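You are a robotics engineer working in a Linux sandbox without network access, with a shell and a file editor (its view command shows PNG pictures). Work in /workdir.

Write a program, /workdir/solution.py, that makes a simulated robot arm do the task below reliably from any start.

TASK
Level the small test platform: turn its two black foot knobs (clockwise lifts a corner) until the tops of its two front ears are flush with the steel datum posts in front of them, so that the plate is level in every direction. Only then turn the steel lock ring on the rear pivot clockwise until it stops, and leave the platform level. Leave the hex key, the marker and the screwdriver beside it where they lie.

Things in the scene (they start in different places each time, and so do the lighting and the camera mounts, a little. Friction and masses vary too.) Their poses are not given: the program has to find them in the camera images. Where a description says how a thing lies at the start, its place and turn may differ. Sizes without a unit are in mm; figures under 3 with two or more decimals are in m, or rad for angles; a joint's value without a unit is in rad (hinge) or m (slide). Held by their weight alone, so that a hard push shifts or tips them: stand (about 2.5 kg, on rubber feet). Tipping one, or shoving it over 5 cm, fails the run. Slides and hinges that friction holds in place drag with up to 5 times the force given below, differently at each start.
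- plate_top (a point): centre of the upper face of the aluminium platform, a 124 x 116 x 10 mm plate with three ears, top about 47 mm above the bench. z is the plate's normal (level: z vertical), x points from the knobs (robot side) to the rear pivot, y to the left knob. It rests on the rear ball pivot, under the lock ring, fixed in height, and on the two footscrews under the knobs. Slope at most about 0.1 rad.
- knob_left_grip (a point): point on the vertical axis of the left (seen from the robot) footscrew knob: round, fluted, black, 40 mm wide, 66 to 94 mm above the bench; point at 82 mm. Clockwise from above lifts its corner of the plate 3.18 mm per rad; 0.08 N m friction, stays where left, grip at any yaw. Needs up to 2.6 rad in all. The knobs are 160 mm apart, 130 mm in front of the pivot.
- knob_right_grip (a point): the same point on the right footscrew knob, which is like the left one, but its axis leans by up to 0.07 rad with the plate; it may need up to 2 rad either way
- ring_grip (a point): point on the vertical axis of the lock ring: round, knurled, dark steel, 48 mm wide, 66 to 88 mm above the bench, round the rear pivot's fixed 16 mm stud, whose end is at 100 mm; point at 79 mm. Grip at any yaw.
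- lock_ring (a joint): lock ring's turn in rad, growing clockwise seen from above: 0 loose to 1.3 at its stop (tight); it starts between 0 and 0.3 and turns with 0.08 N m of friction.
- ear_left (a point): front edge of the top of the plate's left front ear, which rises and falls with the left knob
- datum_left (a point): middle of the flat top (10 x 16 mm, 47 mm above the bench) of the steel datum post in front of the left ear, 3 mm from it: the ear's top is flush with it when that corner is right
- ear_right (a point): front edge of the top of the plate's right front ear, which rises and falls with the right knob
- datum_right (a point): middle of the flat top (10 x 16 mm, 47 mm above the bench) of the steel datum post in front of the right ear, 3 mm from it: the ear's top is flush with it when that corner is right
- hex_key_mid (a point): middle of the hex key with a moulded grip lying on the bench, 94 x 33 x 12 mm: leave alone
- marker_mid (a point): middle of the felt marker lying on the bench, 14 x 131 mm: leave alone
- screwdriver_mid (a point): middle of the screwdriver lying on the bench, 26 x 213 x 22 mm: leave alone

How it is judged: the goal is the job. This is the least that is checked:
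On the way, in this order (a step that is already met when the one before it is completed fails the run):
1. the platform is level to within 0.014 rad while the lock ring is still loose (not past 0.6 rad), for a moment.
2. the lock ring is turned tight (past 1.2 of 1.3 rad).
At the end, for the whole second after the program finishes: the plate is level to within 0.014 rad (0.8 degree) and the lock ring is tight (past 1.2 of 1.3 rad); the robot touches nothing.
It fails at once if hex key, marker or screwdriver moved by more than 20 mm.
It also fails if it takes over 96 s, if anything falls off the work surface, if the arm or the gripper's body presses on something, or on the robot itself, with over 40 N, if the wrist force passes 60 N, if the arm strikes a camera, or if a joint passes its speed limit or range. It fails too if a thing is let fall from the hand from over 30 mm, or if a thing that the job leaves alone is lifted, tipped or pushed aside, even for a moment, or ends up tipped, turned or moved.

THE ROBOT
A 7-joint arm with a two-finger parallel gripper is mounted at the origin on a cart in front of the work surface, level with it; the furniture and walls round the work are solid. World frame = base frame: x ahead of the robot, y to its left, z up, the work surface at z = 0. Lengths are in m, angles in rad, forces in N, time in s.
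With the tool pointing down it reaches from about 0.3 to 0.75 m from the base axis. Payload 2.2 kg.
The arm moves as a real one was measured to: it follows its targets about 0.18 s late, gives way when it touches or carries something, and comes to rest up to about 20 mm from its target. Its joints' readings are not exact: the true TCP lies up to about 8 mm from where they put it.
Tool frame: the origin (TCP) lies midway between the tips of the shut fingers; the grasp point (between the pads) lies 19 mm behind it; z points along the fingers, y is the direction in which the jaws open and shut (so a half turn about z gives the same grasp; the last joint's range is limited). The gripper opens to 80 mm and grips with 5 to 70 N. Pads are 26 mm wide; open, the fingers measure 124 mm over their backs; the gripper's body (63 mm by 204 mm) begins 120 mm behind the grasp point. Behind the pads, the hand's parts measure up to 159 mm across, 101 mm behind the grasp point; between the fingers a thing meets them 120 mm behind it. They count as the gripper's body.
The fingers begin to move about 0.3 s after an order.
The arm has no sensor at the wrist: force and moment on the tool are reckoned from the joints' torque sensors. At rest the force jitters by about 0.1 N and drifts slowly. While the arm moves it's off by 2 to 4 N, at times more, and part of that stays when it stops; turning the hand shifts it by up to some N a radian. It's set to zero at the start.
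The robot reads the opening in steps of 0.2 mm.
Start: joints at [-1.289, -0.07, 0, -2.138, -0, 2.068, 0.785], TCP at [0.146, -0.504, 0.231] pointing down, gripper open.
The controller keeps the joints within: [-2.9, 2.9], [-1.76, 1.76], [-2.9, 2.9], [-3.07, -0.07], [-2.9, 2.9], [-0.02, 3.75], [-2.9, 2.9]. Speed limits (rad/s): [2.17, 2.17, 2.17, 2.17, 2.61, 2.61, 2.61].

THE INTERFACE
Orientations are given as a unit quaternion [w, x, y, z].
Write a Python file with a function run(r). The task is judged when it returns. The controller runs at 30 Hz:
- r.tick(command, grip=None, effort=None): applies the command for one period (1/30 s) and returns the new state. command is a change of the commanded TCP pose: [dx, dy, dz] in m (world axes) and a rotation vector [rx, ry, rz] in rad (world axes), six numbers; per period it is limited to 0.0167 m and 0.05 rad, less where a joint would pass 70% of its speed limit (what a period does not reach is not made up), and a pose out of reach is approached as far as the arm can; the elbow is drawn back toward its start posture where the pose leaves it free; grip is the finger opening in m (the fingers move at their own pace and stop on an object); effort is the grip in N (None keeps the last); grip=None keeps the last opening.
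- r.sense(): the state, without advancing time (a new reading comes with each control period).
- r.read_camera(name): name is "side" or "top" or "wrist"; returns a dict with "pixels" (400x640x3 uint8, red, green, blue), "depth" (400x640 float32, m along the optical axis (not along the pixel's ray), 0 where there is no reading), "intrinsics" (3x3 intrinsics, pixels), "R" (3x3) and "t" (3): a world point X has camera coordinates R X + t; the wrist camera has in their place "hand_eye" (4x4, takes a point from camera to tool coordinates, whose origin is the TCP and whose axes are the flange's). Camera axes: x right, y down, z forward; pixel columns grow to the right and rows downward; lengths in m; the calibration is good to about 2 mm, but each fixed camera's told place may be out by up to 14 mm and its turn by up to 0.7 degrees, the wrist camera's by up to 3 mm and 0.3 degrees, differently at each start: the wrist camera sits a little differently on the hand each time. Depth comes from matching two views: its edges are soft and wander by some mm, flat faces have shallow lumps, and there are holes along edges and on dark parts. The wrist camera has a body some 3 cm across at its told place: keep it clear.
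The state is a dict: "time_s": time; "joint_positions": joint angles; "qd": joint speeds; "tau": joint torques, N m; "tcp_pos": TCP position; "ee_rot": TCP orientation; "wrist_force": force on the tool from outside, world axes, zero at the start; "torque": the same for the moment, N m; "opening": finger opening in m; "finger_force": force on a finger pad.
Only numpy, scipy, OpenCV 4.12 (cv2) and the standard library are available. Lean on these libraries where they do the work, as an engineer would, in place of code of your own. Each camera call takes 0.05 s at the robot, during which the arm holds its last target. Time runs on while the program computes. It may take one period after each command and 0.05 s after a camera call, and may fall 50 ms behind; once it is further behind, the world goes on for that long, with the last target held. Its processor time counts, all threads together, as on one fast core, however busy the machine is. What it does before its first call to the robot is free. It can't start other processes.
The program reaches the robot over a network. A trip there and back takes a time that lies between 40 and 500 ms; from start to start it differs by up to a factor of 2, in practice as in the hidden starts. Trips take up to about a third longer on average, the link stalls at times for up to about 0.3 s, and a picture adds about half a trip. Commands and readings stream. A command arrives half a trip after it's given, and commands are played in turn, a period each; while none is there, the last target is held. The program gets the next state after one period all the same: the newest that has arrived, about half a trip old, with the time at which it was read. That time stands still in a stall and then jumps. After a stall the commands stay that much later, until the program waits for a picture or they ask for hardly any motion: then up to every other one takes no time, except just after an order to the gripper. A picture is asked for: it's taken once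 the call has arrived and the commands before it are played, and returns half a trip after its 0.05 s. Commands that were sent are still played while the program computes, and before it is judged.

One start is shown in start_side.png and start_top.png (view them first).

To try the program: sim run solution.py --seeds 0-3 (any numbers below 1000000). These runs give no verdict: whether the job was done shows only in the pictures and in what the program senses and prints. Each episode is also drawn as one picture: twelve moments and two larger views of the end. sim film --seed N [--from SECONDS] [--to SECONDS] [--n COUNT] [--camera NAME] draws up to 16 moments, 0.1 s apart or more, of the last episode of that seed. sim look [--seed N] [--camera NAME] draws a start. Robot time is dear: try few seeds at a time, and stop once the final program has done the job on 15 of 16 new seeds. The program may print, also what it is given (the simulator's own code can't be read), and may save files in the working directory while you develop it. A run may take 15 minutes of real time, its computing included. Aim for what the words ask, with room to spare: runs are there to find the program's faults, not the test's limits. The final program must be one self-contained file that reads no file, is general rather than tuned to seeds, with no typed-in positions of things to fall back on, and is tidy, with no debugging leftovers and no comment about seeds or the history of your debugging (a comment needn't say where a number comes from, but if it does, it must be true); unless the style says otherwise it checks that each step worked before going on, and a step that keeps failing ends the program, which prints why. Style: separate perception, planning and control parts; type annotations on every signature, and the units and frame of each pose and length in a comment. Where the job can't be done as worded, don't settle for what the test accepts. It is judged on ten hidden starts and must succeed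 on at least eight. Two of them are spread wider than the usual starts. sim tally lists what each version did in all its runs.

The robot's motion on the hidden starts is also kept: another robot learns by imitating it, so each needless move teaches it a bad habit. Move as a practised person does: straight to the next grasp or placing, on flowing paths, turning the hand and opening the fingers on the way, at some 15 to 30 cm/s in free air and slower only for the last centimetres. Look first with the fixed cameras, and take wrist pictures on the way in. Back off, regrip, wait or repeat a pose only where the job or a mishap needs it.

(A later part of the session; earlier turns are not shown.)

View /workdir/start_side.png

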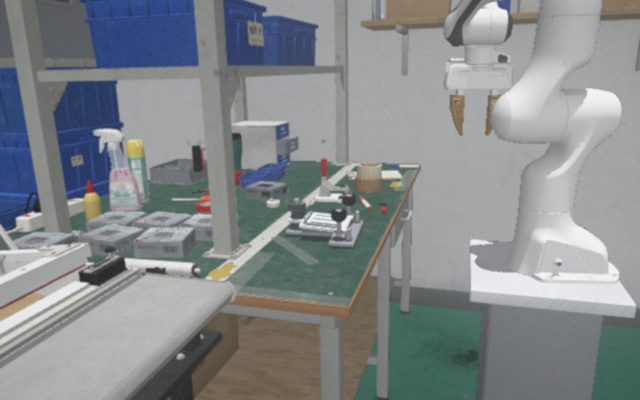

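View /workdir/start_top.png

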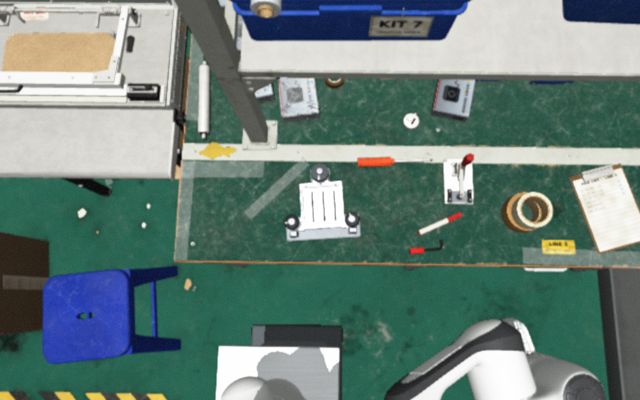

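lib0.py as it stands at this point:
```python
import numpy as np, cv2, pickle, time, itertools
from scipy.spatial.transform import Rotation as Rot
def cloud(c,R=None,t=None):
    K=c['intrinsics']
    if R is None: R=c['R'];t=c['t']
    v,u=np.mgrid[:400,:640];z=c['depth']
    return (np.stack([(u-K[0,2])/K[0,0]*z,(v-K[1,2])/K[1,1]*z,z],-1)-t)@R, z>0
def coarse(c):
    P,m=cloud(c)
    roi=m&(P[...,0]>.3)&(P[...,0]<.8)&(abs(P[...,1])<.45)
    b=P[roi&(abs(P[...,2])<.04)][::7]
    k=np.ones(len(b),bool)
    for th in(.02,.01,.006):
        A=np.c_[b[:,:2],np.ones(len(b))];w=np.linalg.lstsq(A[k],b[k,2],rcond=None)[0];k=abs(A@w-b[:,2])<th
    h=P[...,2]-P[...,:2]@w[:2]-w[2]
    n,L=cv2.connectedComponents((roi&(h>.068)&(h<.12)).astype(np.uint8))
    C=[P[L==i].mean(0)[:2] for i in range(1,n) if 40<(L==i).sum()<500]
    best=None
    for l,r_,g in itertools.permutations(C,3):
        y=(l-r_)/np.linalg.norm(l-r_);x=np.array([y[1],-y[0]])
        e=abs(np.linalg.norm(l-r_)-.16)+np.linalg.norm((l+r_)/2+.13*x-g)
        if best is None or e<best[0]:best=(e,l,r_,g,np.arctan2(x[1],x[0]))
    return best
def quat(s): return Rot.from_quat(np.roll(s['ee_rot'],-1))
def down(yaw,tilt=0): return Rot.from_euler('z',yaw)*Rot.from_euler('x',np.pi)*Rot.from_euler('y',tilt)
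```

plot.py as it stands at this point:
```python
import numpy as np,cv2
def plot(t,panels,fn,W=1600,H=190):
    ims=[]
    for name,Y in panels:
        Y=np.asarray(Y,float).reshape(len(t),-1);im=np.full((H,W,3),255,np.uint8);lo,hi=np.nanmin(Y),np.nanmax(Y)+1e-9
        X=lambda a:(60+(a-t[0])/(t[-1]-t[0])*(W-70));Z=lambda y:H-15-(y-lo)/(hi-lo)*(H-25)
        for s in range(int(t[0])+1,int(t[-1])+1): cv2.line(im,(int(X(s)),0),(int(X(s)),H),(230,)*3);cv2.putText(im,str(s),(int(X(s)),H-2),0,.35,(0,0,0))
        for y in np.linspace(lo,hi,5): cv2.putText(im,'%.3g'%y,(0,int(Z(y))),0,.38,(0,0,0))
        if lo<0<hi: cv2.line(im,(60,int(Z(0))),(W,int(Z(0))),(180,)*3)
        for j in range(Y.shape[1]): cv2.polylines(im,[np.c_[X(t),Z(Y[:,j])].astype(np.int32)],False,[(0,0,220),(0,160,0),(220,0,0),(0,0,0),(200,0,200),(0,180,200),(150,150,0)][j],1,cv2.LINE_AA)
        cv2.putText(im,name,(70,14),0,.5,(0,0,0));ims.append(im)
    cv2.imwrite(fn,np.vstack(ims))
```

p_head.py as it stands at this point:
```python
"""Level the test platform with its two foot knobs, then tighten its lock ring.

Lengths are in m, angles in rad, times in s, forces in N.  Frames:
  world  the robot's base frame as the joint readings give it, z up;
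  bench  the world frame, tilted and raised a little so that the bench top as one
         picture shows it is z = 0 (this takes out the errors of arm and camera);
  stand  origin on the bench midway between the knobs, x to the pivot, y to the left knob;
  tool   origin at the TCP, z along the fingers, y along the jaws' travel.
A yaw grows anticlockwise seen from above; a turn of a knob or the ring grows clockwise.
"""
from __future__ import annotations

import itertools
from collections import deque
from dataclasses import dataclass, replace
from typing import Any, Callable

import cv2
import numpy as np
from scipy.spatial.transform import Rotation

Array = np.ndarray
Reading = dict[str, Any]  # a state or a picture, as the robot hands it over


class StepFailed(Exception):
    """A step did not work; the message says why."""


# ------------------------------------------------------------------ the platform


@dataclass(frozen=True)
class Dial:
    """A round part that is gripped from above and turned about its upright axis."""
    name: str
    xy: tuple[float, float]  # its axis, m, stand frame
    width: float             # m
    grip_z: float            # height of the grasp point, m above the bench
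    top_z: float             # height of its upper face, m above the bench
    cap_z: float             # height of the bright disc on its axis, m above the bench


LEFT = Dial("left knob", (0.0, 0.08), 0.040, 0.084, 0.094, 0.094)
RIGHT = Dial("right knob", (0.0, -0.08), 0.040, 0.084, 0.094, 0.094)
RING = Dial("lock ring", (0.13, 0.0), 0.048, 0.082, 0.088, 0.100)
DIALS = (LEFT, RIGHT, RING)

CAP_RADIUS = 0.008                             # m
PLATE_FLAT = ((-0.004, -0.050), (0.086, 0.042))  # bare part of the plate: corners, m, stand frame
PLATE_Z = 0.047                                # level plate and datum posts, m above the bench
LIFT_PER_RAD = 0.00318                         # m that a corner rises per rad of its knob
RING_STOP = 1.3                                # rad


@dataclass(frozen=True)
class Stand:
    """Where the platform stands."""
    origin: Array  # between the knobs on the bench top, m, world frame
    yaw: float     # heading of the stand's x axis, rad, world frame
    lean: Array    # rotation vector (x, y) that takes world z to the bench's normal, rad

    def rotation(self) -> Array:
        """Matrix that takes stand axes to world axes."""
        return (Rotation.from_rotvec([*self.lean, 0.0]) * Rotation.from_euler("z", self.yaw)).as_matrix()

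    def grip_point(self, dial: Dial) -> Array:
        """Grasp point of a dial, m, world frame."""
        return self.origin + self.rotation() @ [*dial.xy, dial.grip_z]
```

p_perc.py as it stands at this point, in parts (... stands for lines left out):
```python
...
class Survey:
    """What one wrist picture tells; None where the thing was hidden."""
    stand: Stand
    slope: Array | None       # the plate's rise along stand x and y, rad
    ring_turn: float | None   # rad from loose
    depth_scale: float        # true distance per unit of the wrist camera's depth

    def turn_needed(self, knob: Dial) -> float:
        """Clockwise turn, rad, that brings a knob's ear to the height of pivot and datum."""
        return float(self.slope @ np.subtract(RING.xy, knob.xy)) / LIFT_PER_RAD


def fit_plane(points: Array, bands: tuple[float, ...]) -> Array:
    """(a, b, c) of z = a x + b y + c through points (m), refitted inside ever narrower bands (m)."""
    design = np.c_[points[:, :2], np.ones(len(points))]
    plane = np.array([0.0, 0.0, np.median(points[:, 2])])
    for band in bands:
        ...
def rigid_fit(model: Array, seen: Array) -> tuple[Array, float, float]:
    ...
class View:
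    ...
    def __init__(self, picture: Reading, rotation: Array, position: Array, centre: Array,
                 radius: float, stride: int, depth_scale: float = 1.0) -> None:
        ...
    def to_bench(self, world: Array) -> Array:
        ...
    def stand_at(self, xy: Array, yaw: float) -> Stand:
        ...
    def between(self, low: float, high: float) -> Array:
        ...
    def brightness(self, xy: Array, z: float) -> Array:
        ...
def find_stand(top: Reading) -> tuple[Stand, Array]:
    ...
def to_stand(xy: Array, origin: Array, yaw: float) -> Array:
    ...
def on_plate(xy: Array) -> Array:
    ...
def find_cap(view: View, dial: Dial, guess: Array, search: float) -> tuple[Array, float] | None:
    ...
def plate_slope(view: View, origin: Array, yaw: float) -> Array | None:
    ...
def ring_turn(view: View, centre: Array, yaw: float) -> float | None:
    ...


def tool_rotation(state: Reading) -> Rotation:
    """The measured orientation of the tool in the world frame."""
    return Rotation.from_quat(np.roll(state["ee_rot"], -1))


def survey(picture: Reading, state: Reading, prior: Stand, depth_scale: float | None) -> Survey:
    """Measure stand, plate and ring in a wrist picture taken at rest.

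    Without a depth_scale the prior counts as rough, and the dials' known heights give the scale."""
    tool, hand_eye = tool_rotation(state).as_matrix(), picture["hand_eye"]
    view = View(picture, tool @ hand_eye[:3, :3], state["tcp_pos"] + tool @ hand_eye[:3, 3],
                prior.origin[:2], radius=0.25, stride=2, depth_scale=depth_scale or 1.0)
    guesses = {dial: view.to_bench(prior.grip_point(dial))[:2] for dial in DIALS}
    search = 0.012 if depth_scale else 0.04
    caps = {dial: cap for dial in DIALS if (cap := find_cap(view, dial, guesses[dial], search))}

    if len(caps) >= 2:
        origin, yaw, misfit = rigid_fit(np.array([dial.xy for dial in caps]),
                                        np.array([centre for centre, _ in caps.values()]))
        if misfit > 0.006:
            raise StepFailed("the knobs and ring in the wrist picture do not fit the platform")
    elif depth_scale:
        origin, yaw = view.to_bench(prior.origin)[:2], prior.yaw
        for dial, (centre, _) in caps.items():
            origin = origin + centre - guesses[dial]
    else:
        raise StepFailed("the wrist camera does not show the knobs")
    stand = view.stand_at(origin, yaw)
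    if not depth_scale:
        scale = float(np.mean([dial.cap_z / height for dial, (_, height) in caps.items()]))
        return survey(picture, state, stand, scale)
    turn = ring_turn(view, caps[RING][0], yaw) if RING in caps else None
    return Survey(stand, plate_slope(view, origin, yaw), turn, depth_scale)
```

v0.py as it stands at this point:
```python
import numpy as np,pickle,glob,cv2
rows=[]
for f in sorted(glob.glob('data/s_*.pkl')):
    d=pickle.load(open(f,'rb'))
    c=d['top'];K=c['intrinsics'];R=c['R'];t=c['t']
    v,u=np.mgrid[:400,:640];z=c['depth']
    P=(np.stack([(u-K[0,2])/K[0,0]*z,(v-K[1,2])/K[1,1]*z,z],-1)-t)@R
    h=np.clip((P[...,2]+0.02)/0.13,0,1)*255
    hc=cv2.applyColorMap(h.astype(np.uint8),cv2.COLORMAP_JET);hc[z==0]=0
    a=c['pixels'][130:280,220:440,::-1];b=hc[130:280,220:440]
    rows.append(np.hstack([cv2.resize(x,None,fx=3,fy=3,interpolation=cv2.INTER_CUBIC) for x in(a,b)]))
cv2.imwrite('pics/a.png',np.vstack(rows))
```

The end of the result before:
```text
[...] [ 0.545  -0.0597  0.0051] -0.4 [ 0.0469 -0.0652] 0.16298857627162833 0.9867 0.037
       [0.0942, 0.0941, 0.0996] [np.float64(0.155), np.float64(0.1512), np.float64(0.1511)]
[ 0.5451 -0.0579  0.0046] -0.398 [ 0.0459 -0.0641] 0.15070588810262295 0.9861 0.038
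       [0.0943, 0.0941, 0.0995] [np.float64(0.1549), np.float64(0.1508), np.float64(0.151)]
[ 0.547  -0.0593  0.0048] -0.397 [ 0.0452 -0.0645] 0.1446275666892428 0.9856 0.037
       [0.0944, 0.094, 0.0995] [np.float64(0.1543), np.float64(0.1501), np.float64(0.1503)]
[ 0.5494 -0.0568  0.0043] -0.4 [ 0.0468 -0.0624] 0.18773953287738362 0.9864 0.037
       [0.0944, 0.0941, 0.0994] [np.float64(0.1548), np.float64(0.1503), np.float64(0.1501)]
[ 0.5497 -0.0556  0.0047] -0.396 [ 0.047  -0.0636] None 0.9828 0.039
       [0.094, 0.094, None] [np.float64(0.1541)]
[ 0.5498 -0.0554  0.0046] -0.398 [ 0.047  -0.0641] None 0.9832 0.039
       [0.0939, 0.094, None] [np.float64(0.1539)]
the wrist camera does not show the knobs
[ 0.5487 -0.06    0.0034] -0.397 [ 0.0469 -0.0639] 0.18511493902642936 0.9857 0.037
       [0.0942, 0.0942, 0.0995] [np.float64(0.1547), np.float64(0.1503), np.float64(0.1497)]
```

```bash
cd /workdir; python3 - <<'E'
s=open('p_head.py').read()
s=s.replace('0.094, 0.094)','0.094, 0.095)').replace('0.088, 0.100)','0.088, 0.098)')
open('p_head.py','w').write(s)
s=open('p_perc.py').read()
i=s.index('def survey(')
s=s[:i]+'''def survey(picture: Reading, state: Reading, prior: Stand, depth_scale: float | None) -> Survey:
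    """Measure stand, plate and ring in a wrist picture taken at rest.

    Without a depth_scale the prior counts as rough, and the knobs' known height gives the scale."""
    tool, hand_eye = tool_rotation(state).as_matrix(), picture["hand_eye"]
    view = View(picture, tool @ hand_eye[:3, :3], state["tcp_pos"] + tool @ hand_eye[:3, 3],
                prior.origin[:2], radius=0.25, stride=2, depth_scale=depth_scale or 1.0)
    guesses = {dial: view.to_bench(prior.grip_point(dial))[:2] for dial in DIALS}
    search = 0.015 if depth_scale else 0.04
    caps = {dial: cap for dial in DIALS if (cap := find_cap(view, dial, guesses[dial], search))}

    def place() -> tuple[Array, float]:
        """The stand's origin (m) and yaw (rad), bench frame, from the caps."""
        if len(caps) < 2:
            moved = sum(centre - guesses[dial] for dial, (centre, _) in caps.items())
            return view.to_bench(prior.origin)[:2] + moved, prior.yaw
        xy, heading, misfit = rigid_fit(np.array([dial.xy for dial in caps]),
                                        np.array([centre for centre, _ in caps.values()]))
        if misfit > 0.008:
            raise StepFailed("the knobs and ring in the wrist picture do not fit the platform")
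        return xy, heading

    origin, yaw = place()
    if not depth_scale:
        if len(caps) < 2:
            raise StepFailed("the wrist camera does not show the knobs")
        scale = np.mean([dial.cap_z / height for dial, (_, height) in caps.items() if dial is not RING])
        return survey(picture, state, view.stand_at(origin, yaw), float(scale))

    slope = plate_slope(view, origin, yaw)
    if len(caps) > 1 and (slope is None or abs(turn_to_level(slope, LEFT)) > 0.5):
        caps.pop(RIGHT, None)  # it leans out of its place while the left corner is off
        origin, yaw = place()
    turn = ring_turn(view, caps[RING][0], yaw) if RING in caps else None
    return Survey(view.stand_at(origin, yaw), slope, turn, depth_scale)


'''
s=s.replace('''
    def turn_needed(self, knob: Dial) -> float:
        """Clockwise turn, rad, that brings a knob's ear to the height of pivot and datum."""
        return float(self.slope @ np.subtract(RING.xy, knob.xy)) / LIFT_PER_RAD
''','''

def turn_to_level(slope: Array, knob: Dial) -> float:
    """Clockwise turn, rad, that brings a knob's ear to the height of the pivot and the datums."""
    return float(slope @ np.subtract(RING.xy, knob.xy)) / LIFT_PER_RAD
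''')
open('p_perc.py','w').write(s)
E
cat > p_plan.py <<'E'
# ---------------------------------------------------------------------- planning

PERIOD = 1 / 30          # s per command
GRASP_DEPTH = 0.019      # m from the grasp point to the TCP
SPIN_RATE = 1.4          # rad/s, the hand's top rate of turn
TRAVEL_SPEED = 0.30      # m/s, the hand's top speed
HOP = 0.06               # m that the hand rises to pass over the dials
WRIST_RANGE = 2.72       # rad that the last joint may use either way
MIN_CLEARANCE = 0.010    # m between the robot and the furniture
GOOD_CLEARANCE = 0.030   # m; more is not worth a detour

# Fingers, body, camera and wrist as boxes with rounded edges, in tool axes from the grasp point:
# centre, half sizes and edge radius, m.
HAND_BOXES = (
    ((0.0, 0.0, -0.07), (0.02, 0.08, 0.05), 0.0),
    ((0.0, 0.0, -0.18), (0.032, 0.102, 0.06), 0.0),
    ((0.077, 0.003, -0.17), (0.0, 0.0, 0.012), 0.022),
    ((0.0, 0.0, -0.28), (0.0, 0.0, 0.08), 0.052),
)


@dataclass(frozen=True)
class Pose:
    """A pose of the hand, fingers down."""
    point: Array  # grasp point, m, world frame
    yaw: float    # heading of tool x, rad, world frame; not wrapped, so it follows the last joint
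    tilt: float   # rad about the jaws' axis; positive leans the wrist away from the camera's side
    lean: Array   # rad, as in Stand: the upright that yaw and tilt refer to

    def rotation(self) -> Rotation:
        """Orientation of the tool in the world frame."""
        return (Rotation.from_rotvec([*self.lean, 0.0])
                * Rotation.from_euler("ZXY", [self.yaw, np.pi, self.tilt]))

    def tcp(self) -> Array:
        """Position of the TCP, m, world frame."""
        return self.point + self.rotation().apply([0.0, 0.0, GRASP_DEPTH])

    def towards(self, other: Pose, share: float, point: Array) -> Pose:
        """The orientation a share of the way to another pose's, at point (m, world frame)."""
        return Pose(point, self.yaw + share * (other.yaw - self.yaw),
                    self.tilt + share * (other.tilt - self.tilt), self.lean + share * (other.lean - self.lean))


@dataclass(frozen=True)
class Move:
    """A timed path of the hand."""
    duration: float                 # s
    pose_at: Callable[[float], Pose]


def ease(t: float, start: float, duration: float) -> float:
    """Share of the way at time t of a minimum-jerk move; all times in s."""
    u = min(max((t - start) / duration, 0.0), 1.0)
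    return u ** 3 * (10 - 15 * u + 6 * u * u)


def cruise(t: float, start: float, duration: float, ramp: float = 0.35) -> float:
    """Share of the way at time t of a move at even speed between smooth ramps; all times in s."""
    ramp = min(ramp, duration / 2)

    def run_up(time: float) -> float:
        """Integral over time (s) of a speed that rises from 0 to 1 in one ramp."""
        u = min(max(time / ramp, 0.0), 1.0)
        return ramp * u ** 3 * (1 - u / 2) + max(time - ramp, 0.0)

    time = min(t - start, duration)
    return (run_up(time) - run_up(time - duration + ramp)) / (duration - ramp)


def spin_time(angle: float, rate: float = SPIN_RATE) -> float:
    """Time, s, of a cruise through angle (rad) at no more than rate (rad/s)."""
    return max(abs(angle) / rate, 0.15) + 0.35


def spin(start: Pose, yaw: float, rate: float = SPIN_RATE) -> Move:
    """Turn the hand about the upright through its grasp point to yaw (rad), at rate (rad/s)."""
    duration = spin_time(yaw - start.yaw, rate)
    return Move(duration, lambda t: replace(start, yaw=start.yaw + (yaw - start.yaw) * cruise(t, 0.0, duration)))


def sweep(start: Pose, goal: Pose) -> Move:
    """A straight move through free air, turning the hand on the way."""
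    duration = max(np.linalg.norm(goal.point - start.point) / TRAVEL_SPEED + 0.5,
                   abs(goal.yaw - start.yaw) / SPIN_RATE + 0.5, 1.0)

    def pose_at(t: float) -> Pose:
        share = cruise(t, 0.0, duration, 0.5)
        return start.towards(goal, share, start.point + share * (goal.point - start.point))

    return Move(duration, pose_at)


def hop(start: Pose, goal: Pose, ceiling: float, spin_delay: float, spin_lead: float) -> Move:
    """Up to the height ceiling (m, world frame), across and down, in one rounded arch.

    The hand turns from spin_delay (s) after the start until at least spin_lead (s) before the end."""
    rise, fall = max(ceiling - start.point[2], 0.0), max(ceiling - goal.point[2], 0.0)
    across = goal.point - start.point - [0.0, 0.0, rise - fall]
    before, after = (0.25 if rise > 0.01 else 0.0), (0.55 if fall > 0.01 else 0.0)
    crossing = max(1.875 * np.linalg.norm(across) / TRAVEL_SPEED, 0.8)
    duration = max(before + crossing + after, spin_delay + spin_time(goal.yaw - start.yaw) + spin_lead)
    spinning = duration - spin_delay - spin_lead
    if spin_lead > spin_delay + after:  # turn first, arrive late
        before = duration - after - crossing
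    else:
        crossing = duration - before - after

    def pose_at(t: float) -> Pose:
        height = rise * ease(t, 0.0, 0.6) - fall * ease(t, duration - 0.95, 0.95)
        point = start.point + across * ease(t, before, crossing) + [0.0, 0.0, height]
        return start.towards(goal, cruise(t, spin_delay, spinning), point)

    return Move(duration, pose_at)


def clearances(obstacles: Array, poses: list[Pose]) -> Array:
    """For each pose, the least distance, m, from hand and wrist to obstacles (m, world frame)."""
    points = np.array([pose.point for pose in poses], np.float32)
    low, high = points[:, :2].min(axis=0) - 0.16, points[:, :2].max(axis=0) + 0.16
    near = obstacles[np.all((obstacles[:, :2] > low) & (obstacles[:, :2] < high), axis=1)].astype(np.float32)
    axes = Rotation.from_euler("ZXY", [[pose.yaw, np.pi, pose.tilt] for pose in poses]).as_matrix()
    x, y, z = np.moveaxis((near - points[:, None]) @ axes.astype(np.float32), -1, 0).copy()
    least = np.full(len(poses), GOOD_CLEARANCE)
    for centre, half, radius in HAND_BOXES:
        squares = sum(np.maximum(np.abs(v - c) - h, 0) ** 2 for v, c, h in zip((x, y, z), centre, half))
        least = np.minimum(least, np.sqrt(squares.min(axis=1, initial=1.0)) - radius)
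    return least


def plan_hop(start: Pose, goal: Pose, ceiling: float, obstacles: Array) -> Move:
    """The quickest arch via the height ceiling (m, world frame) that keeps clear of obstacles (m, world frame)."""
    wanted = min(clearances(obstacles, [start, goal]).min() - 0.003, 0.02)
    timings = itertools.product((0.0, 0.5, 1.0), (0.1, 0.6, 1.1, 1.5))
    best_clearance, best = -np.inf, None
    for delay, lead in sorted(timings, key=sum):
        move = hop(start, goal, ceiling, delay, lead)
        clearance = clearances(obstacles, [move.pose_at(t) for t in np.linspace(0, move.duration, 24)]).min()
        if clearance >= wanted:
            return move
        if clearance > best_clearance:
            best_clearance, best = clearance, move
    if best_clearance < MIN_CLEARANCE / 2:
        raise StepFailed("no path keeps the hand clear of the furniture")
    return best


def plan_look(stand: Stand) -> Pose:
    """A pose on the way in to the left knob from which the camera sees the whole platform."""
    return Pose(stand.origin + stand.rotation() @ [0.0, -0.035, 0.19], stand.yaw + np.pi / 2, 0.0, np.zeros(2))


@dataclass(frozen=True)
class Stroke:
    """One grasp of a dial."""
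    grasp: Pose
    yaw_range: tuple[float, float]  # the yaws, rad, that the hand can take there without letting go


def plan_stroke(stand: Stand, dial: Dial, turn: float, hand: Pose, regrip: bool, obstacles: Array) -> Stroke:
    """Choose the grasp's yaw and tilt for a clockwise turn (rad), or for as much of it as there is room.

    It is weighed in seconds: turning the hand there, regrips, coming near the obstacles
    (m, world frame), and ending with the plate out of the camera's sight.  In a regrip the hand
    stays at the dial, so the way back to the new yaw must be free as well."""
    point = stand.grip_point(dial)
    straight = np.arctan2(point[1], point[0]) + np.pi / 4  # the yaw with the last joint at zero
    step, spare = 0.08, 0.12                               # rad: search grid; room beyond a stroke
    yaws = straight + np.arange(-WRIST_RANGE, WRIST_RANGE + 1e-6, step)
    to_plate = np.mean(PLATE_FLAT, axis=0) - dial.xy
    plate_heading = stand.yaw + np.arctan2(to_plate[1], to_plate[0])

    best_cost, best = np.inf, None
    for tilt in (hand.tilt,) if regrip else (0.0, -0.08, 0.08, -0.16, 0.16):
        if 6 * abs(tilt) > best_cost:
            break
        room = clearances(obstacles, [Pose(point, yaw, tilt, stand.lean) for yaw in yaws])
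        for strokes, start in itertools.product((1, 2, 3, 4), yaws):
            end = start - turn / strokes
            used = (start, end - spare, end + spare, *([hand.yaw] if regrip else []))
            if min(used) < yaws[0] or max(used) > yaws[-1]:
                continue
            first, last = int((min(used) - yaws[0]) / step + 0.5), int((max(used) - yaws[0]) / step + 0.5)
            least = room[first:last + 1].min()
            off_plate = abs((end - plate_heading + np.pi) % (2 * np.pi) - np.pi)
            cost = (abs(start - hand.yaw) / SPIN_RATE + 4 * (strokes - 1) + 6 * abs(tilt)
                    + 150 * (GOOD_CLEARANCE - least) + 3 * np.clip(off_plate - 1.0, 0.0, 1.5))
            if least >= MIN_CLEARANCE and cost < best_cost:
                tight = np.flatnonzero(room < min(least, 0.02))
                free = (yaws[tight[tight < first].max(initial=-1) + 1],
                        yaws[tight[tight > last].min(initial=len(yaws)) - 1])
                best_cost, best = cost, Stroke(Pose(point, start, tilt, stand.lean), free)
        if best and room.min() >= GOOD_CLEARANCE:
            break
    if best is None:
        raise StepFailed(f"there is no room to turn the {dial.name}")
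    return best


E
cat > p_ctl.py <<'E'
# ----------------------------------------------------------------------- control

OPEN = 0.08  # m between the pads


class Arm:
    """Streams poses to the robot and trims out the error with which it follows them."""

    def __init__(self, robot: Any) -> None:
        self.robot = robot
        self.state: Reading = robot.sense()
        heading = tool_rotation(self.state).apply([1.0, 0.0, 0.0])
        self.pose = Pose(self.grasp_point(), float(np.arctan2(heading[1], heading[0])), 0.0, np.zeros(2))
        self.sent_tcp: Array = self.state["tcp_pos"].copy()  # the robot's target, m, world frame
        self.sent_rotation = tool_rotation(self.state)
        self.trim = np.zeros(3)                              # added to the wanted point, m, world frame
        self.trail = deque([self.pose.point] * 16, maxlen=16)  # the last wanted points, m, world frame
        self.holding = False

    def grasp_point(self) -> Array:
        """The measured grasp point, m, world frame."""
        return self.state["tcp_pos"] - tool_rotation(self.state).apply([0.0, 0.0, GRASP_DEPTH])

    def path_error(self) -> Array:
        """From the hand to the nearest point of the path it should be on by now, m, world frame."""
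        trail = np.array(self.trail)[:-4]
        fine = np.linspace(trail[:-1], trail[1:], 6).reshape(-1, 3) - self.grasp_point()
        return fine[np.linalg.norm(fine, axis=1).argmin()]

    def step(self, pose: Pose, grip: float | None = None, effort: float | None = None) -> None:
        """Command a pose for one period; grip is an opening in m, effort is in N."""
        if not self.holding:
            self.trim = np.clip(self.trim + 2.0 * PERIOD * self.path_error(), -0.025, 0.025)
        shift = pose.tcp() + self.trim - self.sent_tcp
        shift *= min(1.0, 0.016 / (np.linalg.norm(shift) + 1e-12))
        twist = (pose.rotation() * self.sent_rotation.inv()).as_rotvec()
        twist *= min(1.0, 0.049 / (np.linalg.norm(twist) + 1e-12))
        self.state = self.robot.tick(np.r_[shift, twist], grip=grip, effort=effort)
        self.sent_tcp = self.sent_tcp + shift
        self.sent_rotation = Rotation.from_rotvec(twist) * self.sent_rotation
        self.pose = pose
        self.trail.append(pose.point)

    def follow(self, move: Move) -> None:
        """Play a move to its end."""
        for t in np.arange(PERIOD, move.duration + PERIOD, PERIOD):
            self.step(move.pose_at(t))

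    def hold_until(self, done: Callable[[], bool], timeout: float) -> bool:
        """Hold the pose until done() or for timeout (s); returns whether it came true."""
        for _ in range(round(timeout / PERIOD)):
            if done():
                return True
            self.step(self.pose)
        return done()

    def picture(self) -> tuple[Reading, Reading]:
        """A wrist picture, taken as the arm comes to rest, and the state that goes with it."""
        self.hold_until(lambda: np.abs(self.state["qd"]).max() < 0.25, 1.0)
        picture = self.robot.read_camera("wrist")
        self.state = self.robot.sense()
        return picture, self.state

    def close_on(self, width: float, effort: float) -> bool:
        """Grip with effort (N); returns whether the fingers stopped on a thing of that width (m)."""
        self.hold_until(lambda: np.linalg.norm(self.path_error()) < 0.004, 1.5)
        self.step(self.pose, grip=0.0, effort=effort)
        self.hold_until(lambda: self.state["opening"] < width + 0.016, 2.0)
        self.holding = True
        gripped = self.hold_until(lambda: self.state["finger_force"] > 0.6 * effort, 1.5)
        return gripped and abs(self.state["opening"] - width) < 0.006

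    def start_opening(self) -> None:
        """Order the fingers to open; planning can go on meanwhile."""
        self.closed_at = self.state["opening"]
        self.step(self.pose, grip=OPEN)

    def finish_opening(self) -> None:
        """Wait until the fingers have let go."""
        if self.holding and not self.hold_until(lambda: self.state["opening"] > self.closed_at + 0.003, 2.0):
            raise StepFailed("the fingers do not open")
        self.holding = False


E
cat > p_task.py <<'E'
# ----------------------------------------------------------------------- the job

KNOB_EFFORT = 40.0      # N
RING_EFFORT = 25.0      # N
KNOB_TOLERANCE = 0.13   # rad of a knob: 0.4 mm at its ear
LEVEL_TOLERANCE = 0.007  # rad
RING_OVERTRAVEL = 0.10  # rad


class Job:
    """Levels the platform and locks it, checking each step in a wrist picture."""

    def __init__(self, robot: Any) -> None:
        self.arm = Arm(robot)
        self.stand, self.furniture = find_stand(robot.read_camera("top"))
        self.depth_scale: float | None = None
        self.slope: Array | None = None      # rad, as in Survey; None once a knob has moved unseen
        self.ring_turn: float | None = None  # rad, likewise
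        self.at: Dial | None = None          # the dial that the fingers are round
        self.yaw_range = (0.0, 0.0)          # rad, as in Stroke

    def obstacles(self) -> Array:
        """The furniture round the stand, m, world frame."""
        return self.furniture + self.stand.origin

    def measure(self) -> None:
        """Take a wrist picture and keep what it shows."""
        seen = survey(*self.arm.picture(), self.stand, self.depth_scale)
        self.stand, self.depth_scale = seen.stand, seen.depth_scale
        self.slope = self.slope if seen.slope is None else seen.slope
        self.ring_turn = self.ring_turn if seen.ring_turn is None else seen.ring_turn

    def let_go(self) -> None:
        if self.arm.holding:
            self.arm.start_opening()

    def hop_to(self, goal: Pose) -> None:
        """Take the hand over the dials to goal, once the fingers have let go."""
        move = plan_hop(self.arm.pose, goal, self.stand.grip_point(LEFT)[2] + HOP, self.obstacles())
        self.arm.finish_opening()
        self.arm.follow(move)
        self.at = None

    def overview(self) -> None:
        """Measure the whole platform from above."""
        if self.at is None:
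            self.arm.follow(sweep(self.arm.pose, plan_look(self.stand)))
        else:
            self.let_go()
            self.hop_to(plan_look(self.stand))
        for _ in range(3):
            self.measure()
            if self.slope is not None:
                return
        raise StepFailed("the wrist camera does not show the plate")

    def grasp(self, dial: Dial, turn: float, effort: float) -> None:
        """Take hold of a dial with effort (N), leaving room for a clockwise turn (rad)."""
        for _ in range(3):
            self.let_go()
            regrip = self.at is dial
            stroke = plan_stroke(self.stand, dial, turn, self.arm.pose, regrip, self.obstacles())
            if regrip:
                self.arm.finish_opening()
                self.arm.follow(sweep(self.arm.pose, stroke.grasp))
            else:
                self.hop_to(stroke.grasp)
            self.at, self.yaw_range = dial, stroke.yaw_range
            if self.arm.close_on(dial.width, effort):
                return
            self.overview()
        raise StepFailed(f"the fingers keep missing the {dial.name}")

    def room_for(self, dial: Dial, turn: float) -> bool:
        """Whether the present grasp can give a dial this clockwise turn (rad)."""
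        return self.at is dial and self.yaw_range[0] <= self.arm.pose.yaw - turn <= self.yaw_range[1]

    def twist(self, turn: float, rate: float) -> None:
        """Turn the held dial clockwise (rad) at rate (rad/s), as far as the grasp allows."""
        self.arm.follow(spin(self.arm.pose, float(np.clip(self.arm.pose.yaw - turn, *self.yaw_range)), rate))

    def level_corner(self, knob: Dial) -> None:
        """Turn a knob until its ear is at the datum's height."""
        for _ in range(7):
            turn = turn_to_level(self.slope, knob)
            if abs(turn) < KNOB_TOLERANCE:
                return
            if not self.room_for(knob, turn):
                self.grasp(knob, turn, KNOB_EFFORT)
            self.twist(turn, SPIN_RATE)
            self.slope = None
            self.measure()
            print(knob.name, round(turn, 3), self.slope, self.arm.state["time_s"])
            if self.slope is None:
                self.overview()
        raise StepFailed(f"turning the {knob.name} does not level its corner")

    def level(self) -> None:
        """Level the plate; the left knob first, since that also sets the right one upright."""
        for _ in range(3):
            self.level_corner(LEFT)
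            self.level_corner(RIGHT)
            if np.linalg.norm(self.slope) < LEVEL_TOLERANCE:
                return
        raise StepFailed(f"the plate still slopes by {np.linalg.norm(self.slope):.3f} rad")

    def lock(self) -> None:
        """Turn the ring to its stop."""
        for _ in range(4):
            turn = RING_STOP - self.ring_turn + RING_OVERTRAVEL
            if not self.room_for(RING, turn):
                self.grasp(RING, turn, RING_EFFORT)
            self.twist(turn, 0.8)
            self.measure()
            print("ring", turn, self.ring_turn, self.slope, self.arm.state["time_s"])
            if self.ring_turn > RING_STOP - 0.07:
                return
        raise StepFailed("the lock ring does not reach its stop")

    def withdraw(self) -> None:
        """Let go and lift the hand clear."""
        if self.at is not None:
            self.let_go()
            self.hop_to(replace(self.arm.pose, point=self.arm.pose.point + [-0.04, 0.0, HOP]))


def run(r: Any) -> None:
    """Do the job with the robot r."""
    try:
        job = Job(r)
        job.overview()
        print(job.slope, job.ring_turn, job.depth_scale)
        job.level()
        job.lock()
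        job.withdraw()
    except StepFailed as failure:
        print(f"Stopped: {failure}.")
E
cat > wrap.py <<'E'


import pickle as _pk, time as _tm
_run = run
class _Rec:
    def __init__(s, r): s.r=r; s.log=[]; s.pics=[]; s.arm=None
    def sense(s): return s.r.sense()
    def tick(s, c, grip=None, effort=None):
        st=s.r.tick(c,grip=grip,effort=effort); a=_Rec.arm
        s.log.append((st,np.array(c),grip,a.pose.point,a.pose.yaw,a.pose.tilt,a.pose.lean,a.trim.copy(),a.holding)); return st
    def read_camera(s,n):
        c=s.r.read_camera(n); s.pics.append((n,c,s.r.sense(),len(s.log))); return c
_oi=Arm.__init__
def _ni(self,r): _oi(self,r); _Rec.arm=self
Arm.__init__=_ni
def run(r):
    w=_Rec(r)
    try: _run(w)
    finally:
        tag='%08x'%(int(w.pics[0][1]['pixels'].astype(np.int64).sum())&0xffffffff); print('tag',tag)
        _pk.dump(dict(log=w.log,pics=w.pics),open('data/r_%s.pkl'%tag,'wb'))
E
cat > build.sh <<'E'
cat p_head.py p_perc.py p_plan.py p_ctl.py p_task.py > solution.py; cat solution.py wrap.py > dev.py
E
sh build.sh; cat > t2.py <<'E'
import glob,pickle,time,numpy as np
from solution import *
np.set_printoptions(precision=3,suppress=True,linewidth=200)
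for f in sorted(glob.glob('data/s_*.pkl')):
    st,ob=find_stand(pickle.load(open(f,'rb'))['top']);ob=ob+st.origin;h=plan_look(st);o=''
    for dial,turn in((LEFT,3.6),(RIGHT,1.0),(RING,1.25)):
        t=time.process_time();k=plan_stroke(st,dial,turn,h,False,ob);mv=plan_hop(h,k.grasp,st.grip_point(LEFT)[2]+HOP,ob);t=time.process_time()-t
        e=np.clip(k.grasp.yaw-turn,*k.yaw_range);h=replace(k.grasp,yaw=e)
        c1=clearances(ob,[mv.pose_at(x) for x in np.linspace(0,mv.duration,80)]).min();c2=clearances(ob,[replace(h,yaw=y) for y in np.linspace(e,k.grasp.yaw,40)]).min()
        o+=' | %5.2f>%5.2f t%5.2f T%.1f c%2.0f %2.0f %3.0fms'%(k.grasp.yaw,e,k.grasp.tilt,mv.duration,c1*1e3,c2*1e3,t*1e3)
    print(st.grip_point(RING)[:2],o)
E
OMP_NUM_THREADS=1 python3 t2.py
```

```text
[ 0.675 -0.101]  |  1.86>-1.74 t 0.00 T1.4 c30 30   4ms |  0.71>-0.29 t 0.00 T2.2 c30 30   3ms |  3.36> 2.11 t-0.16 T3.6 c30 24  33ms
[0.633 0.018]  |  1.98>-1.62 t 0.00 T1.4 c30 30   3ms |  1.27> 0.27 t 0.00 T2.5 c30 30   3ms |  1.05>-0.20 t 0.16 T1.8 c25 19  24ms
[ 0.628 -0.091]  |  1.75>-1.85 t 0.00 T1.4 c30 30   3ms |  1.31> 0.31 t 0.00 T2.7 c30 30   3ms | -0.64>-1.89 t 0.00 T1.8 c27 30   7ms
[ 0.668 -0.166]  |  1.75>-1.85 t 0.00 T1.4 c30 30   4ms |  0.67>-0.33 t 0.00 T2.3 c30 30   3ms |  3.26> 2.01 t-0.16 T3.0 c30 30  24ms
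[ 0.65  -0.144]  |  1.75>-1.85 t 0.00 T1.4 c30 30   3ms |  0.90>-0.10 t 0.00 T2.4 c30 30   3ms |  3.29> 2.04 t-0.16 T2.9 c30 30  23ms
[ 0.663 -0.052]  |  1.87>-1.73 t 0.00 T1.4 c30 30   3ms |  1.10> 0.10 t 0.00 T2.5 c30 30   3ms |  1.19>-0.06 t 0.16 T1.8 c23 23  28ms
[ 0.574 -0.065]  |  1.94>-1.66 t 0.00 T1.4 c30 30   2ms |  0.80>-0.20 t 0.00 T2.2 c30 30   3ms | -0.61>-1.86 t 0.00 T1.8 c30 30   4ms
[0.631 0.132]  |  2.22>-1.38 t 0.00 T1.4 c30 30   2ms |  1.13> 0.13 t 0.00 T2.2 c30 30   2ms |  3.31> 2.06 t 0.00 T3.2 c30 30  19ms
[ 0.638 -0.098]  |  1.80>-1.80 t 0.00 T1.4 c30 30   3ms |  1.09> 0.09 t 0.00 T2.5 c30 30   3ms | -0.65>-1.90 t 0.00 T1.8 c26 26  25ms
[0.655 0.007]  |  1.93>-1.67 t 0.00 T1.4 c30 30   3ms |  1.32> 0.32 t 0.00 T2.6 c30 30   3ms |  3.52> 2.72 t-0.16 T3.2 c30 21  25ms
[ 0.568 -0.066]  |  1.84>-1.76 t 0.00 T1.4 c30 30   2ms |  1.17> 0.17 t 0.00 T2.5 c30 30   3ms | -0.61>-1.86 t 0.00 T1.8 c30 30   4ms
[ 0.574 -0.086]  |  1.84>-1.76 t 0.00 T1.4 c30 30   2ms |  1.01> 0.01 t 0.00 T2.4 c30 30   3ms | -0.64>-1.89 t 0.00 T1.8 c30 30   3ms
[ 0.67  -0.066]  |  1.06>-1.02 t 0.16 T1.4 c27 24  17ms |  0.58>-0.42 t 0.00 T1.8 c24 30   4ms |  3.41> 2.16 t-0.08 T3.7 c22 18  31ms
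[ 0.623 -0.001]  |  1.92>-1.68 t 0.00 T1.4 c30 30   2ms |  1.30> 0.30 t 0.00 T2.6 c30 30   3ms |  0.94>-0.31 t 0.16 T1.8 c29 30  23ms
[0.652 0.077]  |  2.14>-1.46 t 0.00 T1.4 c30 30   2ms |  0.97>-0.03 t 0.00 T2.2 c30 30   2ms |  3.62> 2.37 t-0.16 T3.6 c30 24  20ms
[ 0.613 -0.155]  |  1.65>-1.95 t 0.00 T1.4 c30 30   3ms |  1.20> 0.20 t 0.00 T2.7 c30 30   3ms | -0.74>-1.99 t 0.00 T1.8 c30 30   5ms
[ 0.649 -0.121]  |  1.75>-1.85 t 0.00 T1.4 c30 30   3ms |  1.14> 0.14 t 0.00 T2.6 c30 30   3ms |  0.36>-0.89 t 0.16 T1.8 c23 30  26ms
[ 0.6   -0.008]  |  2.03>-1.57 t 0.00 T1.4 c30 30   2ms |  0.84>-0.16 t 0.00 T2.2 c30 30   2ms | -0.51>-1.76 t 0.00 T1.8 c30 24  17ms
[0.63  0.066]  |  2.14>-1.46 t 0.00 T1.4 c30 30   2ms |  0.96>-0.04 t 0.00 T2.2 c30 30   3ms |  3.61> 2.36 t-0.16 T3.6 c30 20  23ms
[0.627 0.145]  |  2.28>-1.32 t 0.00 T1.4 c30 30   2ms |  0.89>-0.11 t 0.00 T2.0 c30 30   2ms |  3.41> 2.16 t 0.00 T3.0 c30 30  17ms
[ 0.627 -0.163]  |  1.68>-1.92 t 0.00 T1.4 c30 30   3ms |  1.06> 0.06 t 0.00 T2.6 c30 30   3ms | -0.75>-2.00 t 0.00 T1.8 c30 30   6ms
[ 0.669 -0.082]  |  1.85>-1.75 t 0.00 T1.4 c30 30   3ms |  1.00>-0.00 t 0.00 T2.4 c30 30   3ms |  3.38> 2.13 t-0.16 T3.4 c30 27  32ms
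[ 0.609 -0.203]  |  1.64>-1.96 t 0.00 T1.4 c30 30   3ms |  1.13> 0.13 t 0.00 T2.7 c30 30   3ms | -0.82>-2.07 t 0.00 T1.8 c30 30   5ms
[ 0.598 -0.163]  |  1.77>-1.83 t 0.00 T1.4 c30 30   2ms |  0.58>-0.42 t 0.00 T2.2 c30 30   3ms | -0.76>-2.01 t 0.00 T1.8 c30 30   4ms
[ 0.611 -0.088]  |  1.89>-1.71 t 0.00 T1.4 c30 30   2ms |  0.70>-0.30 t 0.00 T2.2 c30 30   3ms | -0.64>-1.89 t 0.00 T1.8 c30 30   6ms
[ 0.606 -0.122]  |  1.74>-1.86 t 0.00 T1.4 c30 30   3ms |  1.11> 0.11 t 0.00 T2.6 c30 30   3ms | -0.69>-1.94 t 0.00 T1.8 c30 30   5ms
[ 0.617 -0.156]  |  1.69>-1.91 t 0.00 T1.4 c30 30   2ms |  1.06> 0.06 t 0.00 T2.6 c30 30   3ms | -0.74>-1.99 t 0.00 T1.8 c30 30   6ms
[ 0.612 -0.029]  |  1.93>-1.67 t 0.00 T1.4 c30 30   2ms |  1.05> 0.05 t 0.00 T2.4 c30 30   3ms | -0.54>-1.79 t 0.00 T1.8 c28 26  18ms
```

```bash
cd /workdir; python3 - <<'E'
s=open('p_plan.py').read()
s=s.replace('''            cost = (abs(start - hand.yaw) / SPIN_RATE + 4 * (strokes - 1) + 6 * abs(tilt)
                    + 150 * (GOOD_CLEARANCE - least) + 3 * np.clip(off_plate - 1.0, 0.0, 1.5))''','''            cost = (max(abs(start - hand.yaw) / SPIN_RATE, 0.0 if regrip else 0.8) + 4 * (strokes - 1)
                    + 6 * abs(tilt) + 150 * (GOOD_CLEARANCE - least)
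                    + 0.3 * off_plate + 3 * np.clip(off_plate - 1.0, 0.0, 1.0))''')
open('p_plan.py','w').write(s)
E
sh build.sh; sim run dev.py --seeds 0-1
cat > v5.py <<'E'
from lib0 import *;from plot import plot;import sys
d=pickle.load(open('data/r_%s.pkl'%sys.argv[1],'rb'));L=d['log']
t=np.array([l[0]['time_s'] for l in L]);g=lambda k:np.array([l[0][k] for l in L]);pc=np.array([l[3] for l in L])
gp=np.array([l[0]['tcp_pos']-quat(l[0]).apply([0,0,.019]) for l in L])
ym=np.unwrap([np.arctan2(*quat(l[0]).apply([1,0,0])[1::-1]) for l in L]);yc=np.array([l[4] for l in L])
sh=lambda a,n=8:np.concatenate([np.repeat(a[:1],n,0),a[:-n]])
er=np.array([(quat(l[0])*(Rot.from_rotvec([*m[6],0])*down(m[4],m[5])).inv()).as_rotvec() for l,m in zip(L,[L[0]]*8+L)])
plot(t,[('speed, z',np.c_[np.linalg.norm(np.array([l[1][:3] for l in L]),axis=1)*30,gp[:,2]]),('err',np.clip(gp-sh(pc),-.012,.012)),('trim',[l[7] for l in L]),('yaw',np.c_[yc,ym,g('joint_positions')[:,6]]),('rot err',np.clip(er,-.15,.15)),('F',g('wrist_force')),('Mz',g('torque')[:,2]),('open,ff',np.c_[g('opening')*1e3,g('finger_force')])],'pics/a.png',H=170)
ims=[p[1]['pixels'][...,::-1] for p in d['pics'][1:]];ims+=[ims[0]*0]*(-len(ims)%3)
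cv2.imwrite('pics/b.png',np.vstack([np.hstack(ims[i:i+3]) for i in range(0,len(ims),3)]))
E
```

```text
seed 0: ran (32.1 s, 0.09 s of it while the program computed)
  peaks (forces smoothed over 0.04 s; joint_speed as a share of its limit): {'wrist_N': 11.24, 'joint_speed': 0.6}
  printed:
    [ 0.04609365 -0.06331959] 0.1814363083070408 0.9935576534165127
    left knob 3.477 [0.0026972  0.00397402] 12.6083
    right knob 0.21 [ 0.00712538 -0.00870989] 17.4333
    left knob 0.51 [-0.00457614  0.00970456] 21.9083
    left knob -0.431 [-0.00067994  0.00385229] 22.9083
    ring 1.2299780762769146 1.2649644664237247 [-0.00067994  0.00385229] 29.0833
    tag 059823c8
seed 1: ran (30.64 s, 0.07 s of it while the program computed)
  peaks (forces smoothed over 0.04 s; joint_speed as a share of its limit): {'wrist_N': 10.49, 'joint_speed': 0.71}
  printed:
    [ 0.07611843 -0.03713359] 0.25416273413740076 1.0071239306787563
    left knob 4.046 [0.02523785 0.04090007] 9.2
    right knob 2.061 [ 0.00720686 -0.00817681] 15.725
    left knob 0.5 [-0.00552436  0.01099083] 20.7167
    left knob -0.502 [-0.00033505  0.0026081 ] 21.775
    ring 1.2283421707642392 1.350696681456687 [ 3.33963255e-05 -2.46211299e-03] 27.7333
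    tag 056ea34f
seed 0 drawn, picture: /workdir/pics/film_32_0.png
seed 1 drawn, picture: /workdir/pics/film_32_1.png
2 run
```

```bash
cd /workdir; python3 v5.py 059823c8
```

View /workdir/pics/a.png

View /workdir/pics/b.png

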